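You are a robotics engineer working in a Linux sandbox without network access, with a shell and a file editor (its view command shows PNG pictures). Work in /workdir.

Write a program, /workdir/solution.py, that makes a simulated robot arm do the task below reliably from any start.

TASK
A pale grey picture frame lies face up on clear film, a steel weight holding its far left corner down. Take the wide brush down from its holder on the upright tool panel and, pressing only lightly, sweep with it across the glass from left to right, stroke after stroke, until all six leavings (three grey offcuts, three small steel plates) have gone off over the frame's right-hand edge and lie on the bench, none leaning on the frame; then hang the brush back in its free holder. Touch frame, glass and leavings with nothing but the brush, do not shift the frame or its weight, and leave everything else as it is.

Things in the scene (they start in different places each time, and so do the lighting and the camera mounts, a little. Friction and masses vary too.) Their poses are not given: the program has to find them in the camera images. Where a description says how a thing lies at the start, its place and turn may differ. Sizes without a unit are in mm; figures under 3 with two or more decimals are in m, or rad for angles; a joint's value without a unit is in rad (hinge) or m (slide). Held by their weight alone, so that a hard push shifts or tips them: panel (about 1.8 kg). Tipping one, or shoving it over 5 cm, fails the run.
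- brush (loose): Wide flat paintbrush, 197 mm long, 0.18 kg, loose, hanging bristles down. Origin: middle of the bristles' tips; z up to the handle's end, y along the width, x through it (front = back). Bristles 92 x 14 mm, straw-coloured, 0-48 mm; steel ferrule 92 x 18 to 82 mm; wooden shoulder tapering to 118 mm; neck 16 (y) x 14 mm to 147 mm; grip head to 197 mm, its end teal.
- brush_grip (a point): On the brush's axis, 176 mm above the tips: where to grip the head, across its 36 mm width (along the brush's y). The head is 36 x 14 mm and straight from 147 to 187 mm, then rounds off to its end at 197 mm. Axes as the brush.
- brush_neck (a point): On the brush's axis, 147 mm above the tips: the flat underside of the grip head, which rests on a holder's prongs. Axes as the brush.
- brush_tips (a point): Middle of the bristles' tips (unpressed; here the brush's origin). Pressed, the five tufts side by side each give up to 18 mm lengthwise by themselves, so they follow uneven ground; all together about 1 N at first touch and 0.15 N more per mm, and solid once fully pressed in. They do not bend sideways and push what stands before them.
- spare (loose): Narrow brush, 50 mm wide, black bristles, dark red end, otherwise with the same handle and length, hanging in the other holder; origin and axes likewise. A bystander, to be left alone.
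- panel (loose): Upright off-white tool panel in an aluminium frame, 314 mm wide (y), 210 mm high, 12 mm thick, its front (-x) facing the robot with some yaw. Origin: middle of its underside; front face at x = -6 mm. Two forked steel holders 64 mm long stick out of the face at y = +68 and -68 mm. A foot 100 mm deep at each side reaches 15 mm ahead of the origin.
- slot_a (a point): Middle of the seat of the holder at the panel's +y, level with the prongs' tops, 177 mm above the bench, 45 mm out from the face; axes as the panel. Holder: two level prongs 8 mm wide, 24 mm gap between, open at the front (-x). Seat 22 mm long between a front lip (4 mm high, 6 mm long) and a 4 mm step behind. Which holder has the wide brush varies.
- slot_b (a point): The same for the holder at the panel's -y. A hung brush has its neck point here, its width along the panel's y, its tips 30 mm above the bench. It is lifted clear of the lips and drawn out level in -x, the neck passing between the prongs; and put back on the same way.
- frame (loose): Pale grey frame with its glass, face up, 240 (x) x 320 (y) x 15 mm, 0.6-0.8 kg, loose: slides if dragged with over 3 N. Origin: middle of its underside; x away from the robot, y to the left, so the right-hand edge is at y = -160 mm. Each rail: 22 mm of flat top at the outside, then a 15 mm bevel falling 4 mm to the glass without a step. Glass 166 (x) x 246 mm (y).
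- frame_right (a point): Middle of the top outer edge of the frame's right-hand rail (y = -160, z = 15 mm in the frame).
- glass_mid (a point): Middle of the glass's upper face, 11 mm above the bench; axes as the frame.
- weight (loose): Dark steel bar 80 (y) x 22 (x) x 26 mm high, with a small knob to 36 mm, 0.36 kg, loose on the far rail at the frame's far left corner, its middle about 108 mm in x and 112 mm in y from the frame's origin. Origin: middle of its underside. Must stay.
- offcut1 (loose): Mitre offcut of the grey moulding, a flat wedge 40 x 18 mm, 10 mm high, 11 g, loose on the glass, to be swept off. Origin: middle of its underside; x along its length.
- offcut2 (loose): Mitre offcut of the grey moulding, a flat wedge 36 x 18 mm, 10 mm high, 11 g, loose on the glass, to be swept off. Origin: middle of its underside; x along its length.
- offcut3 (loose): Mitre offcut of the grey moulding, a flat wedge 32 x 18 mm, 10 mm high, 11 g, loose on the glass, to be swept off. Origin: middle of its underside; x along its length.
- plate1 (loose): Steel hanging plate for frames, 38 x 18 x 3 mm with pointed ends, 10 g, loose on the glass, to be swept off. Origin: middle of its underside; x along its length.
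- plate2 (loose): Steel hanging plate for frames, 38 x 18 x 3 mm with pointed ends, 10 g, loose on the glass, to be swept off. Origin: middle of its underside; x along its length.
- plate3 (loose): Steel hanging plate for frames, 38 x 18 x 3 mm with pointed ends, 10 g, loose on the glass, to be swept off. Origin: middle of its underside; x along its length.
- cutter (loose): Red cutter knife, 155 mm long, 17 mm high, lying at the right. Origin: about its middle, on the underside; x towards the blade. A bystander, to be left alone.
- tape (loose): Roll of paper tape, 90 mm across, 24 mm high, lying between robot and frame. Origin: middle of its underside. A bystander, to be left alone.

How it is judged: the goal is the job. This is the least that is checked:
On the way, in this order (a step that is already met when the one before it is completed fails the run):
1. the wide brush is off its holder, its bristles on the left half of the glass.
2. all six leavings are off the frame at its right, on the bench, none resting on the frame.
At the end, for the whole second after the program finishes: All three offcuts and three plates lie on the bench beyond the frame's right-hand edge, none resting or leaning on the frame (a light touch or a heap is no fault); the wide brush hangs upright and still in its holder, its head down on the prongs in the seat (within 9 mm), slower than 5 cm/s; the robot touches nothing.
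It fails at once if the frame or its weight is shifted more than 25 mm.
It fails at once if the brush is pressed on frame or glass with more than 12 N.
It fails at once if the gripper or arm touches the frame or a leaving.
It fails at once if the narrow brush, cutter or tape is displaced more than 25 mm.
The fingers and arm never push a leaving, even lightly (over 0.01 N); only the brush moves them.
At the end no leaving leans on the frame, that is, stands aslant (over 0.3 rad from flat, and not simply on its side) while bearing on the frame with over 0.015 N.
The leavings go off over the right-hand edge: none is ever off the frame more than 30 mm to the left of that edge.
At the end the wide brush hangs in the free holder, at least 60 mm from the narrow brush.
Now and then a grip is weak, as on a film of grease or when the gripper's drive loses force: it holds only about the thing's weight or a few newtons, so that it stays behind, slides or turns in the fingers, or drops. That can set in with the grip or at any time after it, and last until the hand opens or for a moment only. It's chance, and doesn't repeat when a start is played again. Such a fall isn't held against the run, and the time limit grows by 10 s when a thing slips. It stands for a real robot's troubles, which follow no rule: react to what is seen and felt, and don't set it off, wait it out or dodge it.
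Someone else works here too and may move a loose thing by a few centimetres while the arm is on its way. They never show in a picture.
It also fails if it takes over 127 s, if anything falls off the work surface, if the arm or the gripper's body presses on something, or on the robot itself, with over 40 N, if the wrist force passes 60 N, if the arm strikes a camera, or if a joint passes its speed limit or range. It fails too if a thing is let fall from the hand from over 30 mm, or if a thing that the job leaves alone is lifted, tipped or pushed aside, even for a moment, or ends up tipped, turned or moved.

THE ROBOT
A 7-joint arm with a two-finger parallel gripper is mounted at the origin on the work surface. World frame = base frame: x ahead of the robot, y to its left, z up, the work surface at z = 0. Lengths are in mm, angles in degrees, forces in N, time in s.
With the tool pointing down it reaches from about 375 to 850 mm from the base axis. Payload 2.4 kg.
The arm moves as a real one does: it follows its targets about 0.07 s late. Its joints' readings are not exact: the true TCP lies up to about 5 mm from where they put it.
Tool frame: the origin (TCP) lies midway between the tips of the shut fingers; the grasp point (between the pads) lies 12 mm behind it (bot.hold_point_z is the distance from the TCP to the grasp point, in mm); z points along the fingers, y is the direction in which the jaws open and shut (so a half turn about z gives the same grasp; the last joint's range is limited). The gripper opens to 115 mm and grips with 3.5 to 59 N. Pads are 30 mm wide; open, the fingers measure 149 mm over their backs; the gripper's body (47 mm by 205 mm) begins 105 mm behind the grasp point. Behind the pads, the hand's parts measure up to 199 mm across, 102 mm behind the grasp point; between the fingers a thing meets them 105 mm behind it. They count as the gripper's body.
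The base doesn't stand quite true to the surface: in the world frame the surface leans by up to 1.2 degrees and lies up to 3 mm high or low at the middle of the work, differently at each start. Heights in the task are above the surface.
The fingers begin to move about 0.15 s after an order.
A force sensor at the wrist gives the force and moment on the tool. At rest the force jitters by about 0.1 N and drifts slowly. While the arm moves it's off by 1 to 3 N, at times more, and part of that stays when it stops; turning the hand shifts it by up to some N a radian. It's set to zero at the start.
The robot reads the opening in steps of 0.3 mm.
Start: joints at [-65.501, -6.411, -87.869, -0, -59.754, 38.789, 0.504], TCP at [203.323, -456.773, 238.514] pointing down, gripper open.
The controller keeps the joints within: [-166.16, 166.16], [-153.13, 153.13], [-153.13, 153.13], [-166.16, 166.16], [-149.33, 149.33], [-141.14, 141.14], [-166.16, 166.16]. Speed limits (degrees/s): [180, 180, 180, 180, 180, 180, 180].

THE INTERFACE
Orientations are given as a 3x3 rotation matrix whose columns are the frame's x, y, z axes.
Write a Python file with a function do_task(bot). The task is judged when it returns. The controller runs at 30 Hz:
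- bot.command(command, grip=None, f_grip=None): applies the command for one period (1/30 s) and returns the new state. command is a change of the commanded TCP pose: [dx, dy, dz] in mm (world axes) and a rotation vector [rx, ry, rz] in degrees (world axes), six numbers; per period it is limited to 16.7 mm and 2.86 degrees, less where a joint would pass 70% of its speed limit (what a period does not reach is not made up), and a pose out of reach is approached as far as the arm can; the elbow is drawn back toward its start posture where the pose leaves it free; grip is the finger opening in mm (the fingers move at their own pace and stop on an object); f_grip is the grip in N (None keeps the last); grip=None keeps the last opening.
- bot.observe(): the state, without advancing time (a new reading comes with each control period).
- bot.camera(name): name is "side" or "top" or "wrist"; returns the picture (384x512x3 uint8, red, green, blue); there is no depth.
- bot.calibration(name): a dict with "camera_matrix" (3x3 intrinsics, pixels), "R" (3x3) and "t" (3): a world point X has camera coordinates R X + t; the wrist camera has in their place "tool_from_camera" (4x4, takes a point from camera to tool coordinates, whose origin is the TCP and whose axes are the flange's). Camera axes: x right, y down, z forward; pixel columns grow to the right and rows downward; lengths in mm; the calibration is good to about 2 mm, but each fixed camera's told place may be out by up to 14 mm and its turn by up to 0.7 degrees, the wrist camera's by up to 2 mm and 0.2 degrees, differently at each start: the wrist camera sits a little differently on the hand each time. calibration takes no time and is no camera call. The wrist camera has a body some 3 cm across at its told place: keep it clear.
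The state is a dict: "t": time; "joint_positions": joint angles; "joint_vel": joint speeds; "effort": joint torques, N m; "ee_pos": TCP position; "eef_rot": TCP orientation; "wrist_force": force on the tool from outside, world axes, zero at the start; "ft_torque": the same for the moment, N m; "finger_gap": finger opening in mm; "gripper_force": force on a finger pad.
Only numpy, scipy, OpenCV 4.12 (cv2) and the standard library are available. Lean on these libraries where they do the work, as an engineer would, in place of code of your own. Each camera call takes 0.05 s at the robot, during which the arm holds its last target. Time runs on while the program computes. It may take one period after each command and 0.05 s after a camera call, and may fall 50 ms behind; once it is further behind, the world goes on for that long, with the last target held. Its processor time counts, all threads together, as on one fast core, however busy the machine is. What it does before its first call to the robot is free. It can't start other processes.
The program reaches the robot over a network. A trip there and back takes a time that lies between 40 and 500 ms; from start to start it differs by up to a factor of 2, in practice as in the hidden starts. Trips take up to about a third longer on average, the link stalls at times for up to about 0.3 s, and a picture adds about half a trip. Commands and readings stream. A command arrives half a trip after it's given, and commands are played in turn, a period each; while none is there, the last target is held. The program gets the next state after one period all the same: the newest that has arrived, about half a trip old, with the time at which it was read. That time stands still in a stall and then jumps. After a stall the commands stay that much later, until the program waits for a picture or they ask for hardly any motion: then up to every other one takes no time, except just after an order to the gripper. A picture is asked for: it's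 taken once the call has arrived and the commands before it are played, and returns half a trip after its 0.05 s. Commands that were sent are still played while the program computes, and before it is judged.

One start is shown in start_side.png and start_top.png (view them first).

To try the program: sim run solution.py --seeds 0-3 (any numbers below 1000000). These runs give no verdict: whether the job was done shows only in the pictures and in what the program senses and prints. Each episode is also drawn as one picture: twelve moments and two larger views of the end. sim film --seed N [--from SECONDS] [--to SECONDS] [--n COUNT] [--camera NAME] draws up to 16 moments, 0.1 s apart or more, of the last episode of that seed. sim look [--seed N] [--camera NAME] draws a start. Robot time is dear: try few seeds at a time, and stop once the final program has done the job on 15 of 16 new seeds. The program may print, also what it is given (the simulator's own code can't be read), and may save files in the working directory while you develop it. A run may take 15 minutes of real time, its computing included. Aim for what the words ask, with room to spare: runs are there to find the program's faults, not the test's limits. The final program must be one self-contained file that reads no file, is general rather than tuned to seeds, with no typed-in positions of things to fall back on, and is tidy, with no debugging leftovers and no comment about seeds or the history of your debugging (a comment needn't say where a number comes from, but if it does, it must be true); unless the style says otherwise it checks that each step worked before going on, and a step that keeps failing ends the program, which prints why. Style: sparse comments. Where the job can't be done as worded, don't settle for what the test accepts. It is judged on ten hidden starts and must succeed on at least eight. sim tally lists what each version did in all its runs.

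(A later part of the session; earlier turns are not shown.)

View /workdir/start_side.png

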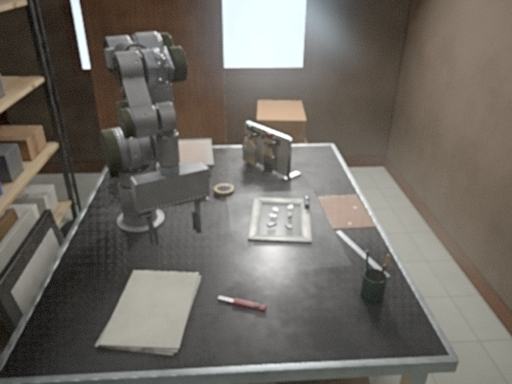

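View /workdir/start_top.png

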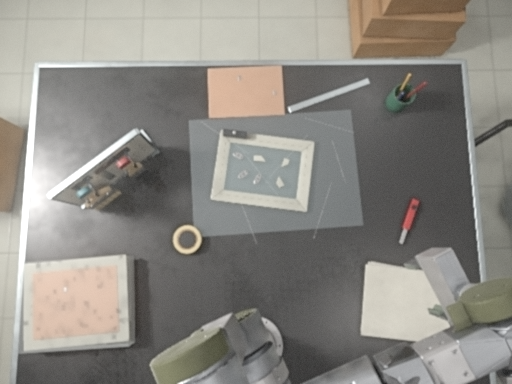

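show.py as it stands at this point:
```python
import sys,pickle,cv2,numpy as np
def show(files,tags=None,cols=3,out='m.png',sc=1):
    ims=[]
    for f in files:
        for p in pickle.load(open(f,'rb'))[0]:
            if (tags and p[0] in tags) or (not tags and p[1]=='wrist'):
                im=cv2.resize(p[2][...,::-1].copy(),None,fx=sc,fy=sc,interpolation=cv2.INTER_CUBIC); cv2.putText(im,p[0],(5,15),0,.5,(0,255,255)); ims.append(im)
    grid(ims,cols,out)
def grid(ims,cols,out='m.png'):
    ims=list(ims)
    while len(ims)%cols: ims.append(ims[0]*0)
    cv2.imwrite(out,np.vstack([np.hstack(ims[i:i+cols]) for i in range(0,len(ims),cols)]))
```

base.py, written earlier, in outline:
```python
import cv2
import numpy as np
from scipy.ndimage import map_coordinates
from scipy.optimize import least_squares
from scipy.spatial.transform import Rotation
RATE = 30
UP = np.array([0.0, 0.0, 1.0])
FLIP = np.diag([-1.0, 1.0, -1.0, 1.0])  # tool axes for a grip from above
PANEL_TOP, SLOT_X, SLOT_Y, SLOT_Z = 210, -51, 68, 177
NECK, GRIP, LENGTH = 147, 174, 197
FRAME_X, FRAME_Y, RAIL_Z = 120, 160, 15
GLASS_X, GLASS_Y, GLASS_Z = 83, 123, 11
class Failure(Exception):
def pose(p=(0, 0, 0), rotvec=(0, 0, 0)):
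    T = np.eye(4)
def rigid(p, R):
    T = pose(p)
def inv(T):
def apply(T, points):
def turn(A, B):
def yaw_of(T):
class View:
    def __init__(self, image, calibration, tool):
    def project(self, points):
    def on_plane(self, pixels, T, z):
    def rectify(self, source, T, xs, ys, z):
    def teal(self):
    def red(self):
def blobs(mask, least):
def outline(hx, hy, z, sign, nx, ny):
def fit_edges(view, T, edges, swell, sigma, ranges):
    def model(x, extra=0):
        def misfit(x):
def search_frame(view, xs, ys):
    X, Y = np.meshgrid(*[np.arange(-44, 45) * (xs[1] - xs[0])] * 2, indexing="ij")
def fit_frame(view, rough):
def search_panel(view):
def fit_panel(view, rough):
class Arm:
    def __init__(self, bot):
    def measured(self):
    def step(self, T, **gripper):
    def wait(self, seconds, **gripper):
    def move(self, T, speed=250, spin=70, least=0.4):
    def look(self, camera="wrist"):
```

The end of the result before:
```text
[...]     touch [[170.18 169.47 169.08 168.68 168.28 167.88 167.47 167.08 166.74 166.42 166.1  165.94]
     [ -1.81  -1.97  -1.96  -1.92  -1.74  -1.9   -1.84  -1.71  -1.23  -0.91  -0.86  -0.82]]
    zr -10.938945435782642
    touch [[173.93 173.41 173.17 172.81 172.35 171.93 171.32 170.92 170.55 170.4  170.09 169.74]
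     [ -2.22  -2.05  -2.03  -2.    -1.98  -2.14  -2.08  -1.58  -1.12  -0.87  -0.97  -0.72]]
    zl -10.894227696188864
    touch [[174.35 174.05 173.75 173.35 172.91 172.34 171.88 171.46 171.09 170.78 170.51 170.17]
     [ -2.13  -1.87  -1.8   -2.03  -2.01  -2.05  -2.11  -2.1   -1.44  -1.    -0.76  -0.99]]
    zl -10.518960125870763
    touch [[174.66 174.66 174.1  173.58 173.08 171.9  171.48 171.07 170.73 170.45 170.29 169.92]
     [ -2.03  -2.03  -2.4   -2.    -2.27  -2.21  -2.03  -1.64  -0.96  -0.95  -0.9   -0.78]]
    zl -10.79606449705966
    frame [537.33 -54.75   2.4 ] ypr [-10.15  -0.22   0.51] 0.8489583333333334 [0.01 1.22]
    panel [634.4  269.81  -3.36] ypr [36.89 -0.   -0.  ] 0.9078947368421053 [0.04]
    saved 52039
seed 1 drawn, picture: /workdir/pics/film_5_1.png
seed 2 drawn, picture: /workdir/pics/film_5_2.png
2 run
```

```bash
cd /workdir; python3 -c "
from show import *
show(['d/r52039.pk'],cols=4);show(['d/r12348.pk'],out='m2.png',cols=4)
np.set_printoptions(precision=2,suppress=True)
L=pickle.load(open('d/r12348.pk','rb'))[1]
for p,s in L[-330::6]: print(round(s['t'],2),s['ee_pos'],s['wrist_force'],s['ft_torque'],s['finger_gap'],s['gripper_force'])
"
```

View /workdir/m.png

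View /workdir/m2.png

View /workdir/pics/film_5_2.png

```text
10.66 [521.52 183.81 182.62] [0.85 8.91 0.18] [ 0.07 -0.01 -0.15] 63.156000000000006 0.0
10.86 [521.51 183.82 182.6 ] [0.92 8.91 0.14] [ 0.06 -0.02 -0.13] 39.334 0.0
11.09 [521.56 183.78 182.62] [ 1.1   8.6  -0.18] [ 0.02 -0.04 -0.13] 35.733000000000004 49.999278858304024
11.29 [521.54 183.76 182.59] [1.17 8.57 0.17] [ 0.04 -0.04 -0.14] 35.733000000000004 49.999624863266945
11.42 [521.55 183.77 182.61] [1.06 8.65 0.01] [ 0.04 -0.03 -0.14] 35.733000000000004 50.00145010650158
11.68 [521.55 183.78 182.61] [0.9  8.49 0.32] [ 0.04  0.03 -0.15] 35.733000000000004 50.00018209218979
12.55 [521.54 183.76 182.6 ] [1.05 8.61 0.48] [ 0.05 -0.02 -0.14] 35.733000000000004 49.99990180134773
12.72 [521.53 183.76 182.6 ] [1.08 8.64 0.41] [ 0.05 -0.03 -0.14] 35.733000000000004 50.00009246170521
12.93 [521.01 183.69 183.21] [ 0.62  8.89 -2.21] [ 0.04  0.07 -0.13] 35.733000000000004 49.99992482364178
13.16 [521.83 183.89 189.74] [ 0.65  8.82 -1.4 ] [ 0.06  0.   -0.14] 35.733000000000004 50.000150352716446
13.97 [521.37 183.77 191.7 ] [ 0.73  8.86 -1.86] [ 0.06  0.   -0.13] 35.733000000000004 49.999650344252586
14.2 [521.39 183.78 191.72] [ 0.87  8.97 -1.79] [ 0.07 -0.   -0.14] 35.733000000000004 50.00227399170399
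14.4 [520.38 183.35 194.65] [ 1.85  9.26 -0.92] [ 0.11 -0.15 -0.15] 35.733000000000004 49.99972879886627
14.6 [509.59 179.04 192.76] [ 1.16  9.54 -2.21] [ 0.11 -0.   -0.15] 35.733000000000004 50.00038281083107
14.79 [497.09 170.73 192.76] [ 1.42  9.   -1.29] [ 0.12 -0.01 -0.14] 35.733000000000004 49.99897174537182
14.97 [486.14 163.57 192.46] [ 2.43  9.79 -1.46] [ 0.23 -0.25 -0.13] 35.733000000000004 50.0000423938036
15.2 [466.98 152.02 192.25] [ 0.75  8.45 -2.22] [ 0.05 -0.   -0.13] 35.733000000000004 49.999360889196396
15.39 [454.89 144.99 192.22] [ 0.83  8.57 -1.47] [ 0.05  0.04 -0.14] 35.733000000000004 49.99974511563778
15.53 [449.85 142.06 192.11] [ 0.43  8.86 -1.68] [ 0.03  0.04 -0.15] 35.733000000000004 50.00069506466389
15.79 [445.62 140.41 194.64] [ 0.62  9.22 -4.74] [ 0.08  0.04 -0.14] 35.733000000000004 49.99982960522175
16.0 [450.04 141.55 228.85] [1.5  8.27 0.16] [ 0.06 -0.06 -0.14] 35.733000000000004 49.99986693263054
16.72 [448.49 141.14 234.05] [ 0.85  8.99 -1.44] [ 0.07 -0.01 -0.13] 35.733000000000004 50.000426173210144
16.9 [448.45 141.14 234.07] [ 0.93  8.86 -1.55] [ 0.07 -0.01 -0.14] 35.733000000000004 50.000077933073044
17.12 [448.55 139.61 233.46] [ 0.33 10.28 -1.34] [ 0.23  0.05 -0.13] 35.733000000000004 50.0004181265831
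17.27 [455.35 122.94 229.95] [-0.27  9.14 -2.81] [ 0.15  0.12 -0.13] 35.733000000000004 49.99999925494194
17.52 [483.7   77.79 230.16] [ 1.21  9.26 -1.97] [ 0.07  0.01 -0.16] 35.733000000000004 49.99990738928318
17.74 [510.2   33.93 229.41] [ 0.95  9.28 -1.76] [-0.   -0.04 -0.14] 35.733000000000004 49.99906316399574
17.92 [522.91  14.15 229.86] [ 1.65  8.09 -1.93] [-0.06 -0.08 -0.13] 35.733000000000004 49.99956764280796
18.12 [525.76  11.7  232.16] [ 0.87  9.74 -1.6 ] [ 0.18  0.02 -0.13] 35.733000000000004 49.999876990914345
18.32 [530.22  -3.7  231.68] [ 0.7  10.1  -1.68] [ 0.13  0.03 -0.15] 35.733000000000004 49.999984949827194
18.52 [537.71 -33.03 229.2 ] [-0.7  10.16 -0.96] [ 0.12  0.02 -0.15] 35.733000000000004 49.99788701534271
18.72 [547.42 -71.09 225.89] [-1.01  9.44 -1.48] [ 0.1   0.01 -0.13] 35.733000000000004 49.996539652347565
18.95 [ 561.29 -124.85  220.99] [-1.76 10.71 -1.98] [ 0.07 -0.   -0.15] 35.733000000000004 49.99569654464722
19.11 [ 571.13 -162.26  217.42] [-3.08 10.48 -2.4 ] [ 0.05 -0.01 -0.14] 35.733000000000004 49.9951408803463
19.35 [ 585.2  -214.69  212.16] [-4.31 10.28 -2.03] [ 0.01 -0.02 -0.13] 35.733000000000004 49.997331127524376
19.55 [ 594.47 -249.34  208.56] [-4.86  9.85 -2.  ] [ 0.02 -0.01 -0.11] 35.733000000000004 49.99752424657345
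19.73 [ 600.03 -271.03  206.31] [-5.44  9.49 -1.67] [-0.   -0.02 -0.11] 35.733000000000004 49.999687895178795
20.49 [ 602.9  -281.41  207.06] [-5.61 10.42 -1.82] [ 0.09  0.   -0.11] 35.733000000000004 49.99984882771969
20.65 [ 602.98 -281.7   208.07] [-5.66 10.22 -1.71] [ 0.08  0.01 -0.1 ] 35.733000000000004 49.99964028596878
20.93 [ 603.   -281.81  208.48] [-5.65  9.99 -1.7 ] [ 0.05  0.   -0.11] 35.733000000000004 50.000155717134476
21.14 [ 604.49 -282.48  204.06] [-5.3  10.06 -1.6 ] [ 0.02 -0.05 -0.12] 35.733000000000004 50.000591576099396
21.35 [ 602.35 -282.07  195.48] [-5.94 10.36 -2.03] [ 0.07  0.03 -0.12] 35.733000000000004 50.00051066279411
21.56 [ 602.86 -282.36  195.56] [-5.85 10.37 -1.85] [ 0.09  0.03 -0.11] 35.733000000000004 49.999951869249344
21.71 [ 603.52 -282.67  195.19] [-5.63 10.17 -1.08] [ 0.05 -0.01 -0.12] 35.733000000000004 49.99947711825371
21.88 [ 602.89 -282.38  192.79] [-5.74 10.29 -1.56] [ 0.06  0.   -0.1 ] 35.733000000000004 50.0001060962677
22.12 [ 603.02 -282.44  190.48] [-5.68 10.32 -1.81] [ 0.08  0.01 -0.11] 35.733000000000004 49.999645203351974
22.27 [ 603.2  -282.52  189.08] [-5.41 10.11 -1.45] [ 0.06  0.01 -0.11] 35.733000000000004 50.00007972121239
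22.54 [ 603.33 -282.58  186.36] [-5.67 10.3  -1.3 ] [ 0.05  0.01 -0.12] 35.733000000000004 50.0004905462265
22.71 [ 602.85 -282.35  183.17] [-5.72 10.09 -1.87] [ 0.06  0.01 -0.12] 35.733000000000004 50.00001400709152
22.95 [ 603.1  -282.48  180.93] [-5.48 10.42 -1.2 ] [ 0.06  0.01 -0.13] 35.733000000000004 50.00002898275852
23.1 [ 602.89 -282.38  178.78] [-5.88 10.42 -1.72] [ 0.07  0.01 -0.12] 35.733000000000004 50.00003322958946
23.33 [ 602.93 -282.4   176.07] [-5.88 10.31 -1.38] [ 0.06  0.01 -0.11] 35.733000000000004 49.998971074819565
23.49 [ 602.94 -282.4   174.17] [-5.6   9.94 -1.61] [ 0.06  0.01 -0.12] 35.733000000000004 50.000625774264336
23.73 [ 602.94 -282.4   171.37] [-5.89 10.19 -1.71] [ 0.05  0.01 -0.12] 35.733000000000004 50.00069506466389
23.93 [ 602.94 -282.41  168.96] [-5.63 10.13 -1.58] [ 0.07  0.03 -0.11] 35.733000000000004 50.00059247016907
```

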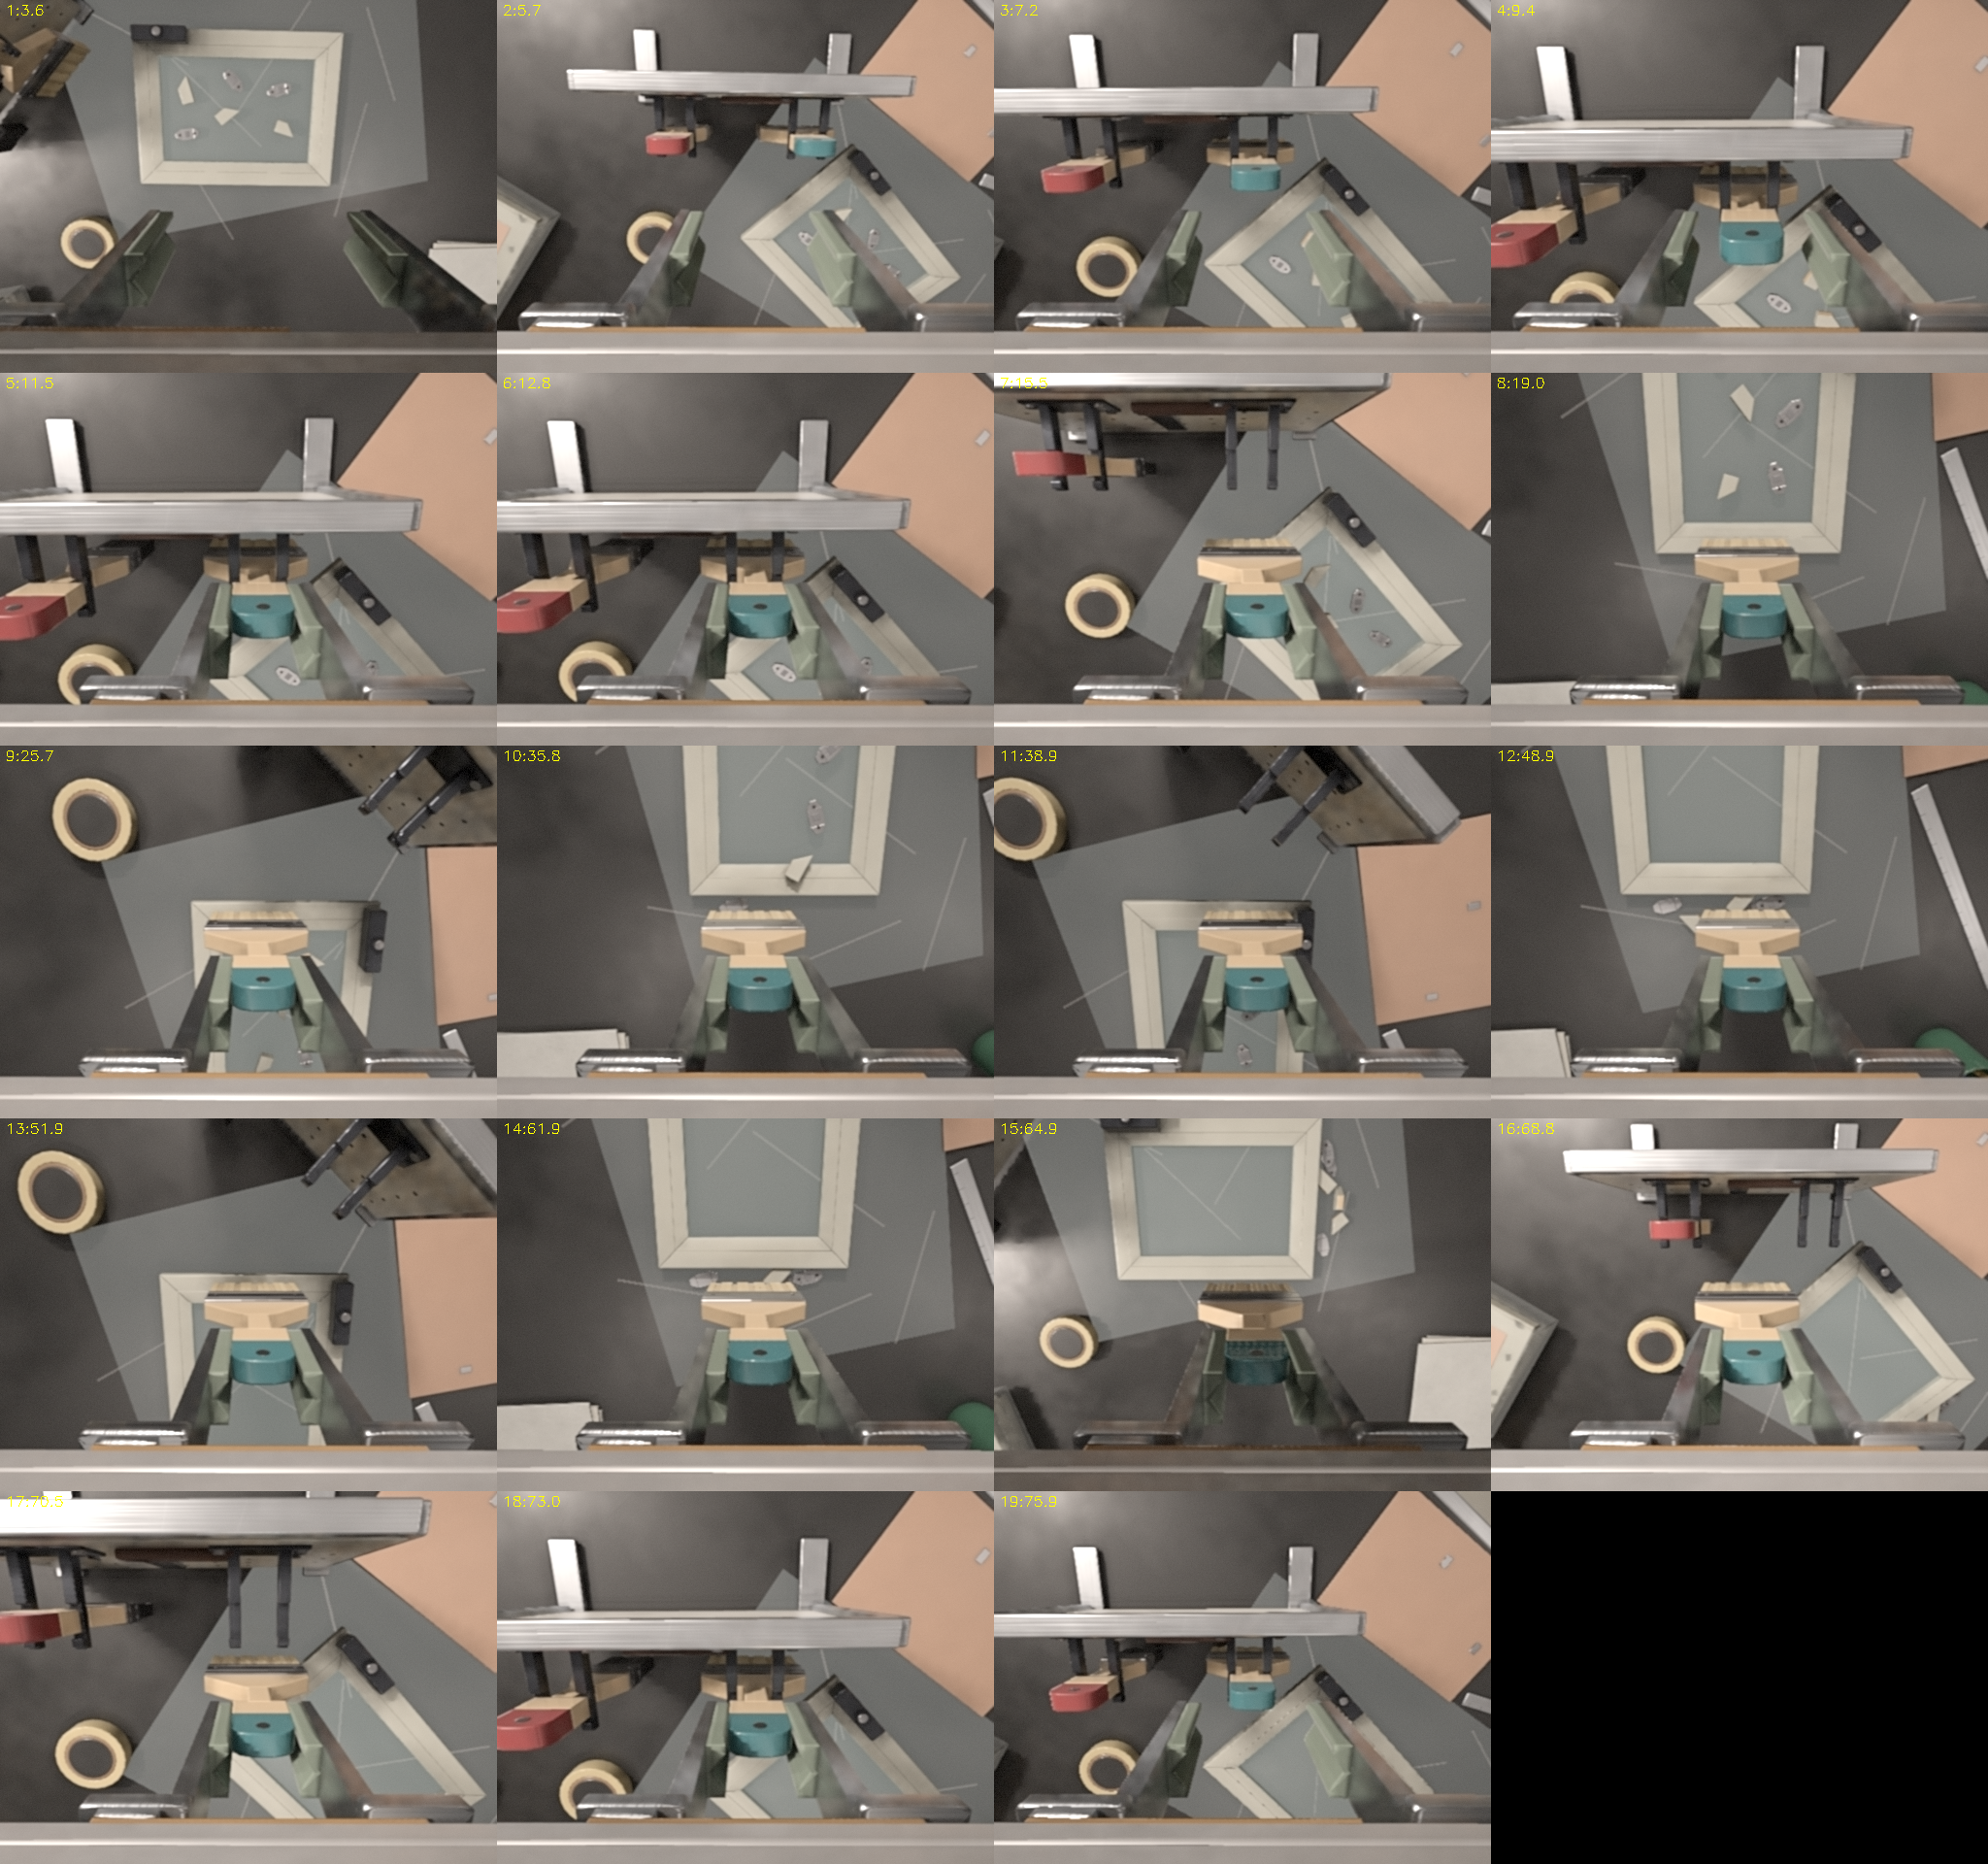

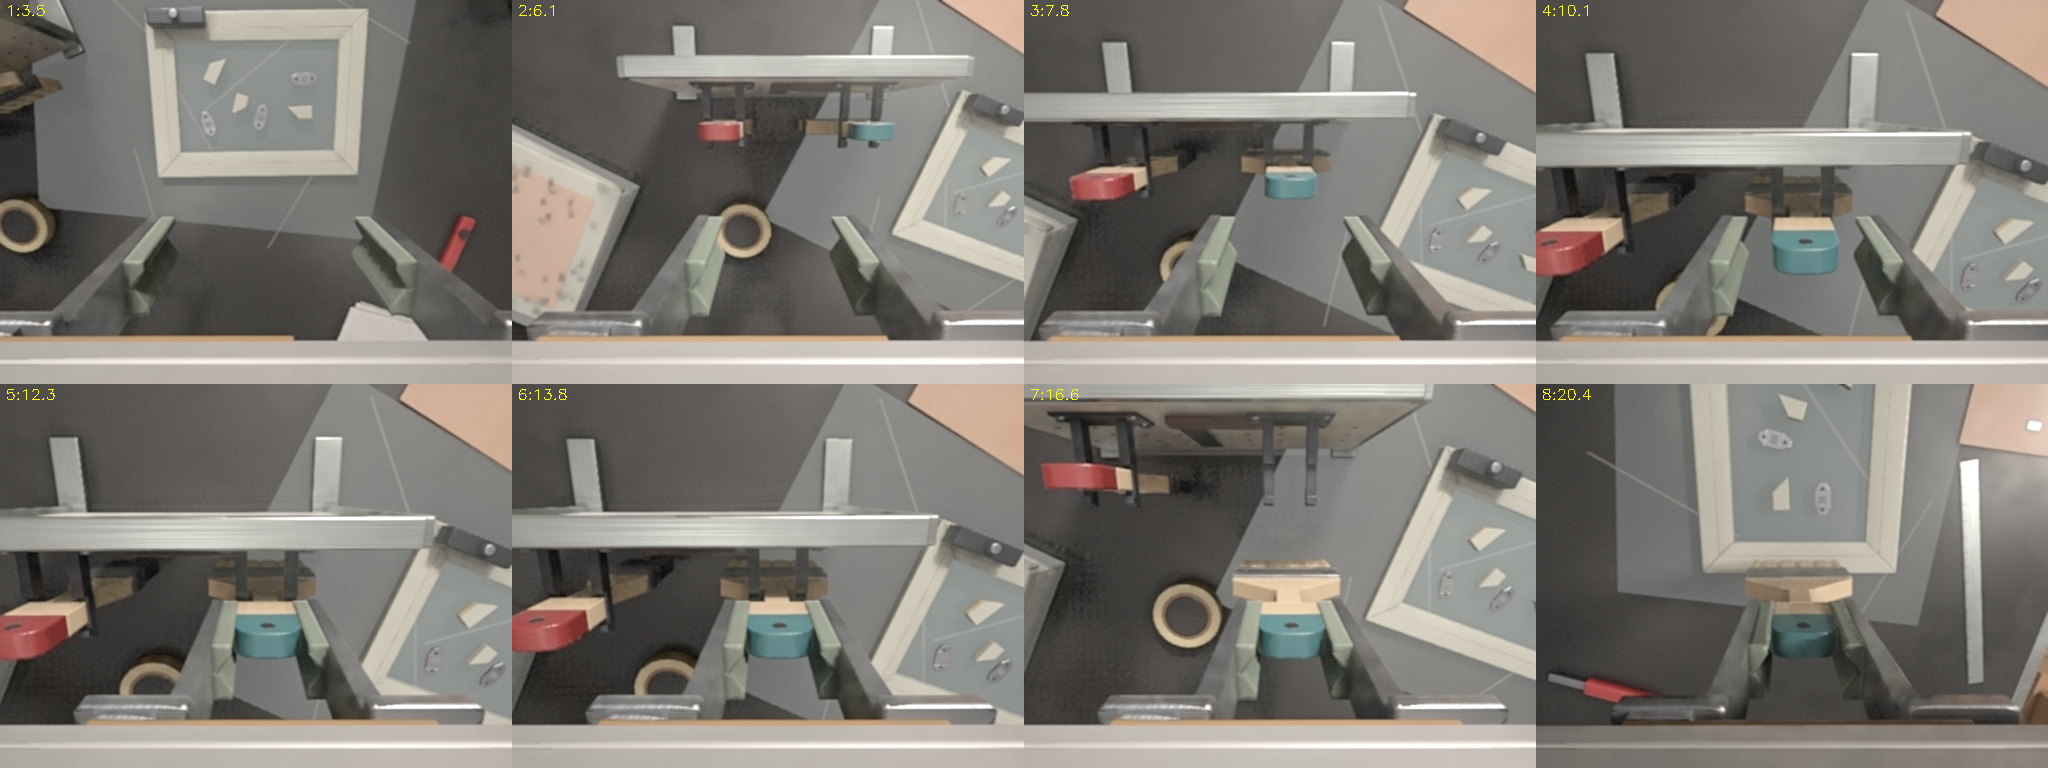

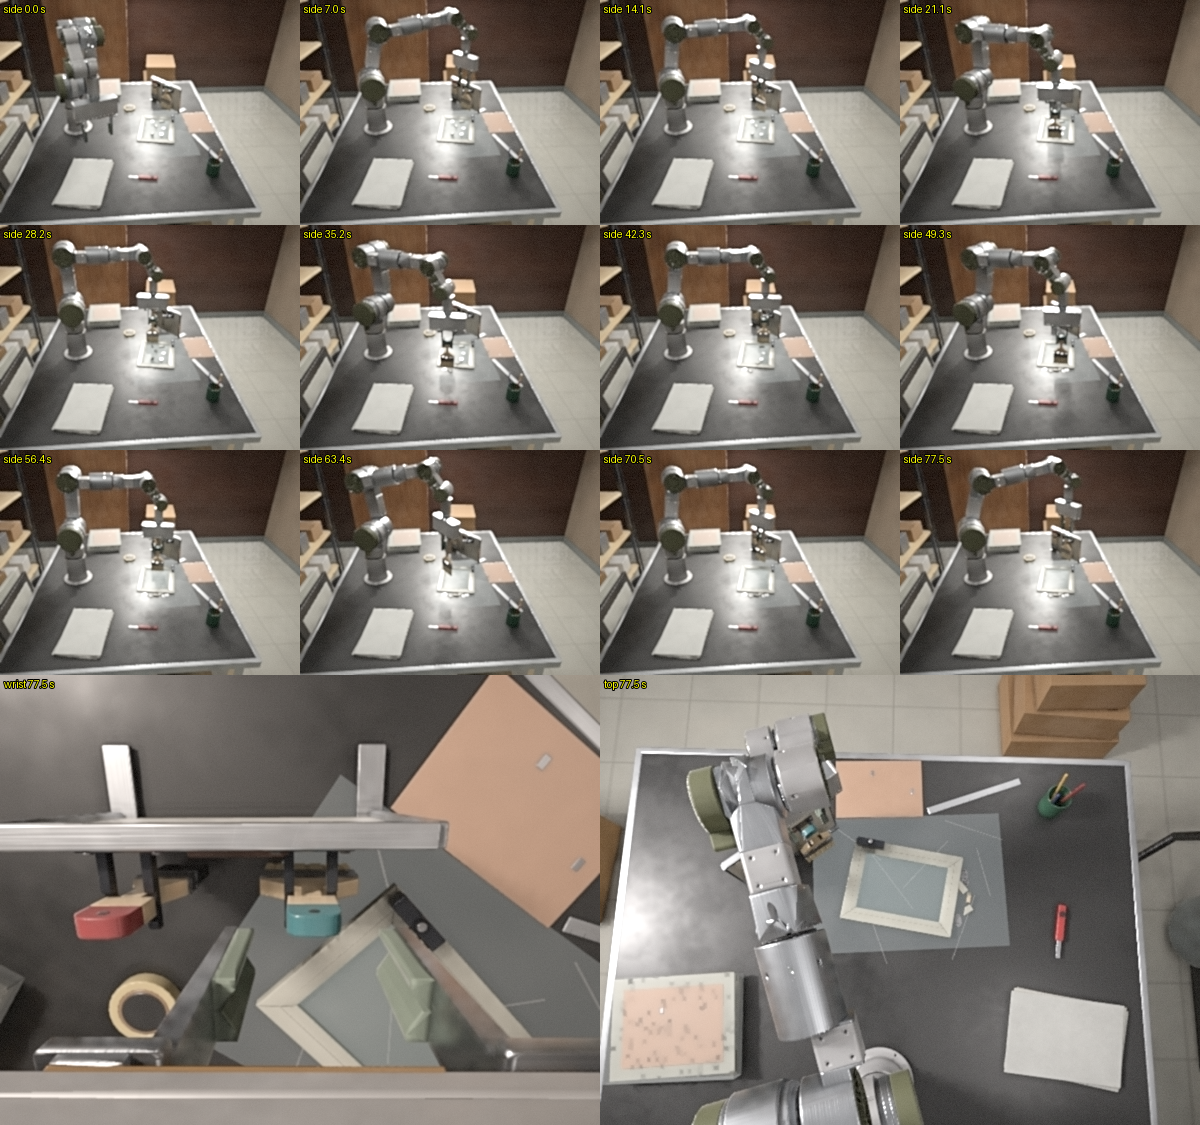

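```bash
cd /workdir; cat > t3.py <<'E'
from base import *
import pickle
from show import grid
np.set_printoptions(precision=2,suppress=True,linewidth=200)
def desc(T): return f"{T[:3,3]} ypr {Rotation.from_matrix(T[:3,:3]).as_euler('ZYX',degrees=True)}"
def load(f): return [View(p[2],p[3],rigid(p[4]['ee_pos'],p[4]['eef_rot'])) for p in pickle.load(open(f,'rb'))[0]]
if __name__=='__main__':
    a=load('d/r52039.pk');b=load('d/r12348.pk')
    ims=[cv2.resize(v.image[160:300,190:340,::-1],None,fx=4,fy=4,interpolation=cv2.INTER_CUBIC) for v in (a[3],a[4],a[7],a[8],a[15],b[7])]
    grid(ims,3)
    # triangulate the panel top's height from its near edge and the hole in the handle
    for f in ('d/r52039.pk','d/r12348.pk'):
        vs=load(f);P=fit_panel(vs[2],search_panel(vs[2])[0])[0]
        for v in vs[2:5]:
            t=blobs(v.teal(),30)[0]; u=t[:,0].mean(); c=t[abs(t[:,0]-u)<5]; r=c[:,1].max()+.5
            print([v.on_plane([u,r],P,z)[:2] for z in (227,237)], np.ptp(t[:,0])+1, v.on_plane([t[:,0].min()-.5,r-8],P,225)[1]-v.on_plane([t[:,0].max()+.5,r-8],P,225)[1])
        for z in (0,5,10):
            for v in vs[2:5]:
                e=outline(8.5,157,210+z,1,8,30);e=e[e[:,3]<0]
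                T,m,_=fit_edges(v,P,e,np.zeros((len(e),1)),np.array([30,1e-3,1e-3,1e-3,1e-3,10,1]),(8,4,2)); print(z,(inv(P)@T)[:3,3],m.mean())
E
python3 t3.py
```

View /workdir/m.png

```text
[array([-65.65, -71.53]), array([-64.03, -69.12])] 40.0 35.74838259930117
[array([-64.9 , -71.25]), array([-62.1 , -70.76])] 49.0 35.43491460679134
[array([-66.47, -70.69]), array([-60.96, -70.21])] 64.0 35.720753648544516
0 [-0.25  0.   -0.  ] 0.6333333333333333
0 [ 0.28 -0.   -0.  ] 0.5666666666666667
0 [-1.27 -0.    0.  ] 0.6666666666666666
5 [-0.34 -0.   -0.  ] 0.8
5 [ 0.41 -0.   -0.  ] 0.5666666666666667
5 [-0.35 -0.    0.  ] 0.6666666666666666
10 [-0.53 -0.   -0.  ] 0.8
10 [ 0.49 -0.   -0.  ] 0.5333333333333333
10 [ 0.47  0.   -0.  ] 0.7
[array([-64.13, -73.54]), array([-63.19, -70.14])] 38.0 34.01224563886274
[array([-64.88, -69.77]), array([-62.05, -69.34])] 48.0 34.879815427674856
[array([-68.39, -70.33]), array([-62.81, -69.77])] 66.0 36.90445125461579
0 [-0.34  0.   -0.  ] 1.0
0 [-1.32 -0.    0.  ] 0.6666666666666666
0 [-1.9 -0.   0. ] 0.7666666666666667
5 [-0.81  0.   -0.  ] 1.0
5 [-1.21 -0.    0.  ] 0.6333333333333333
5 [-1.01 -0.    0.  ] 0.7666666666666667
10 [-1.29 -0.   -0.  ] 1.0
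10 [-1.1 -0.   0. ] 0.6666666666666666
10 [-0.22 -0.    0.  ] 0.7333333333333333
```

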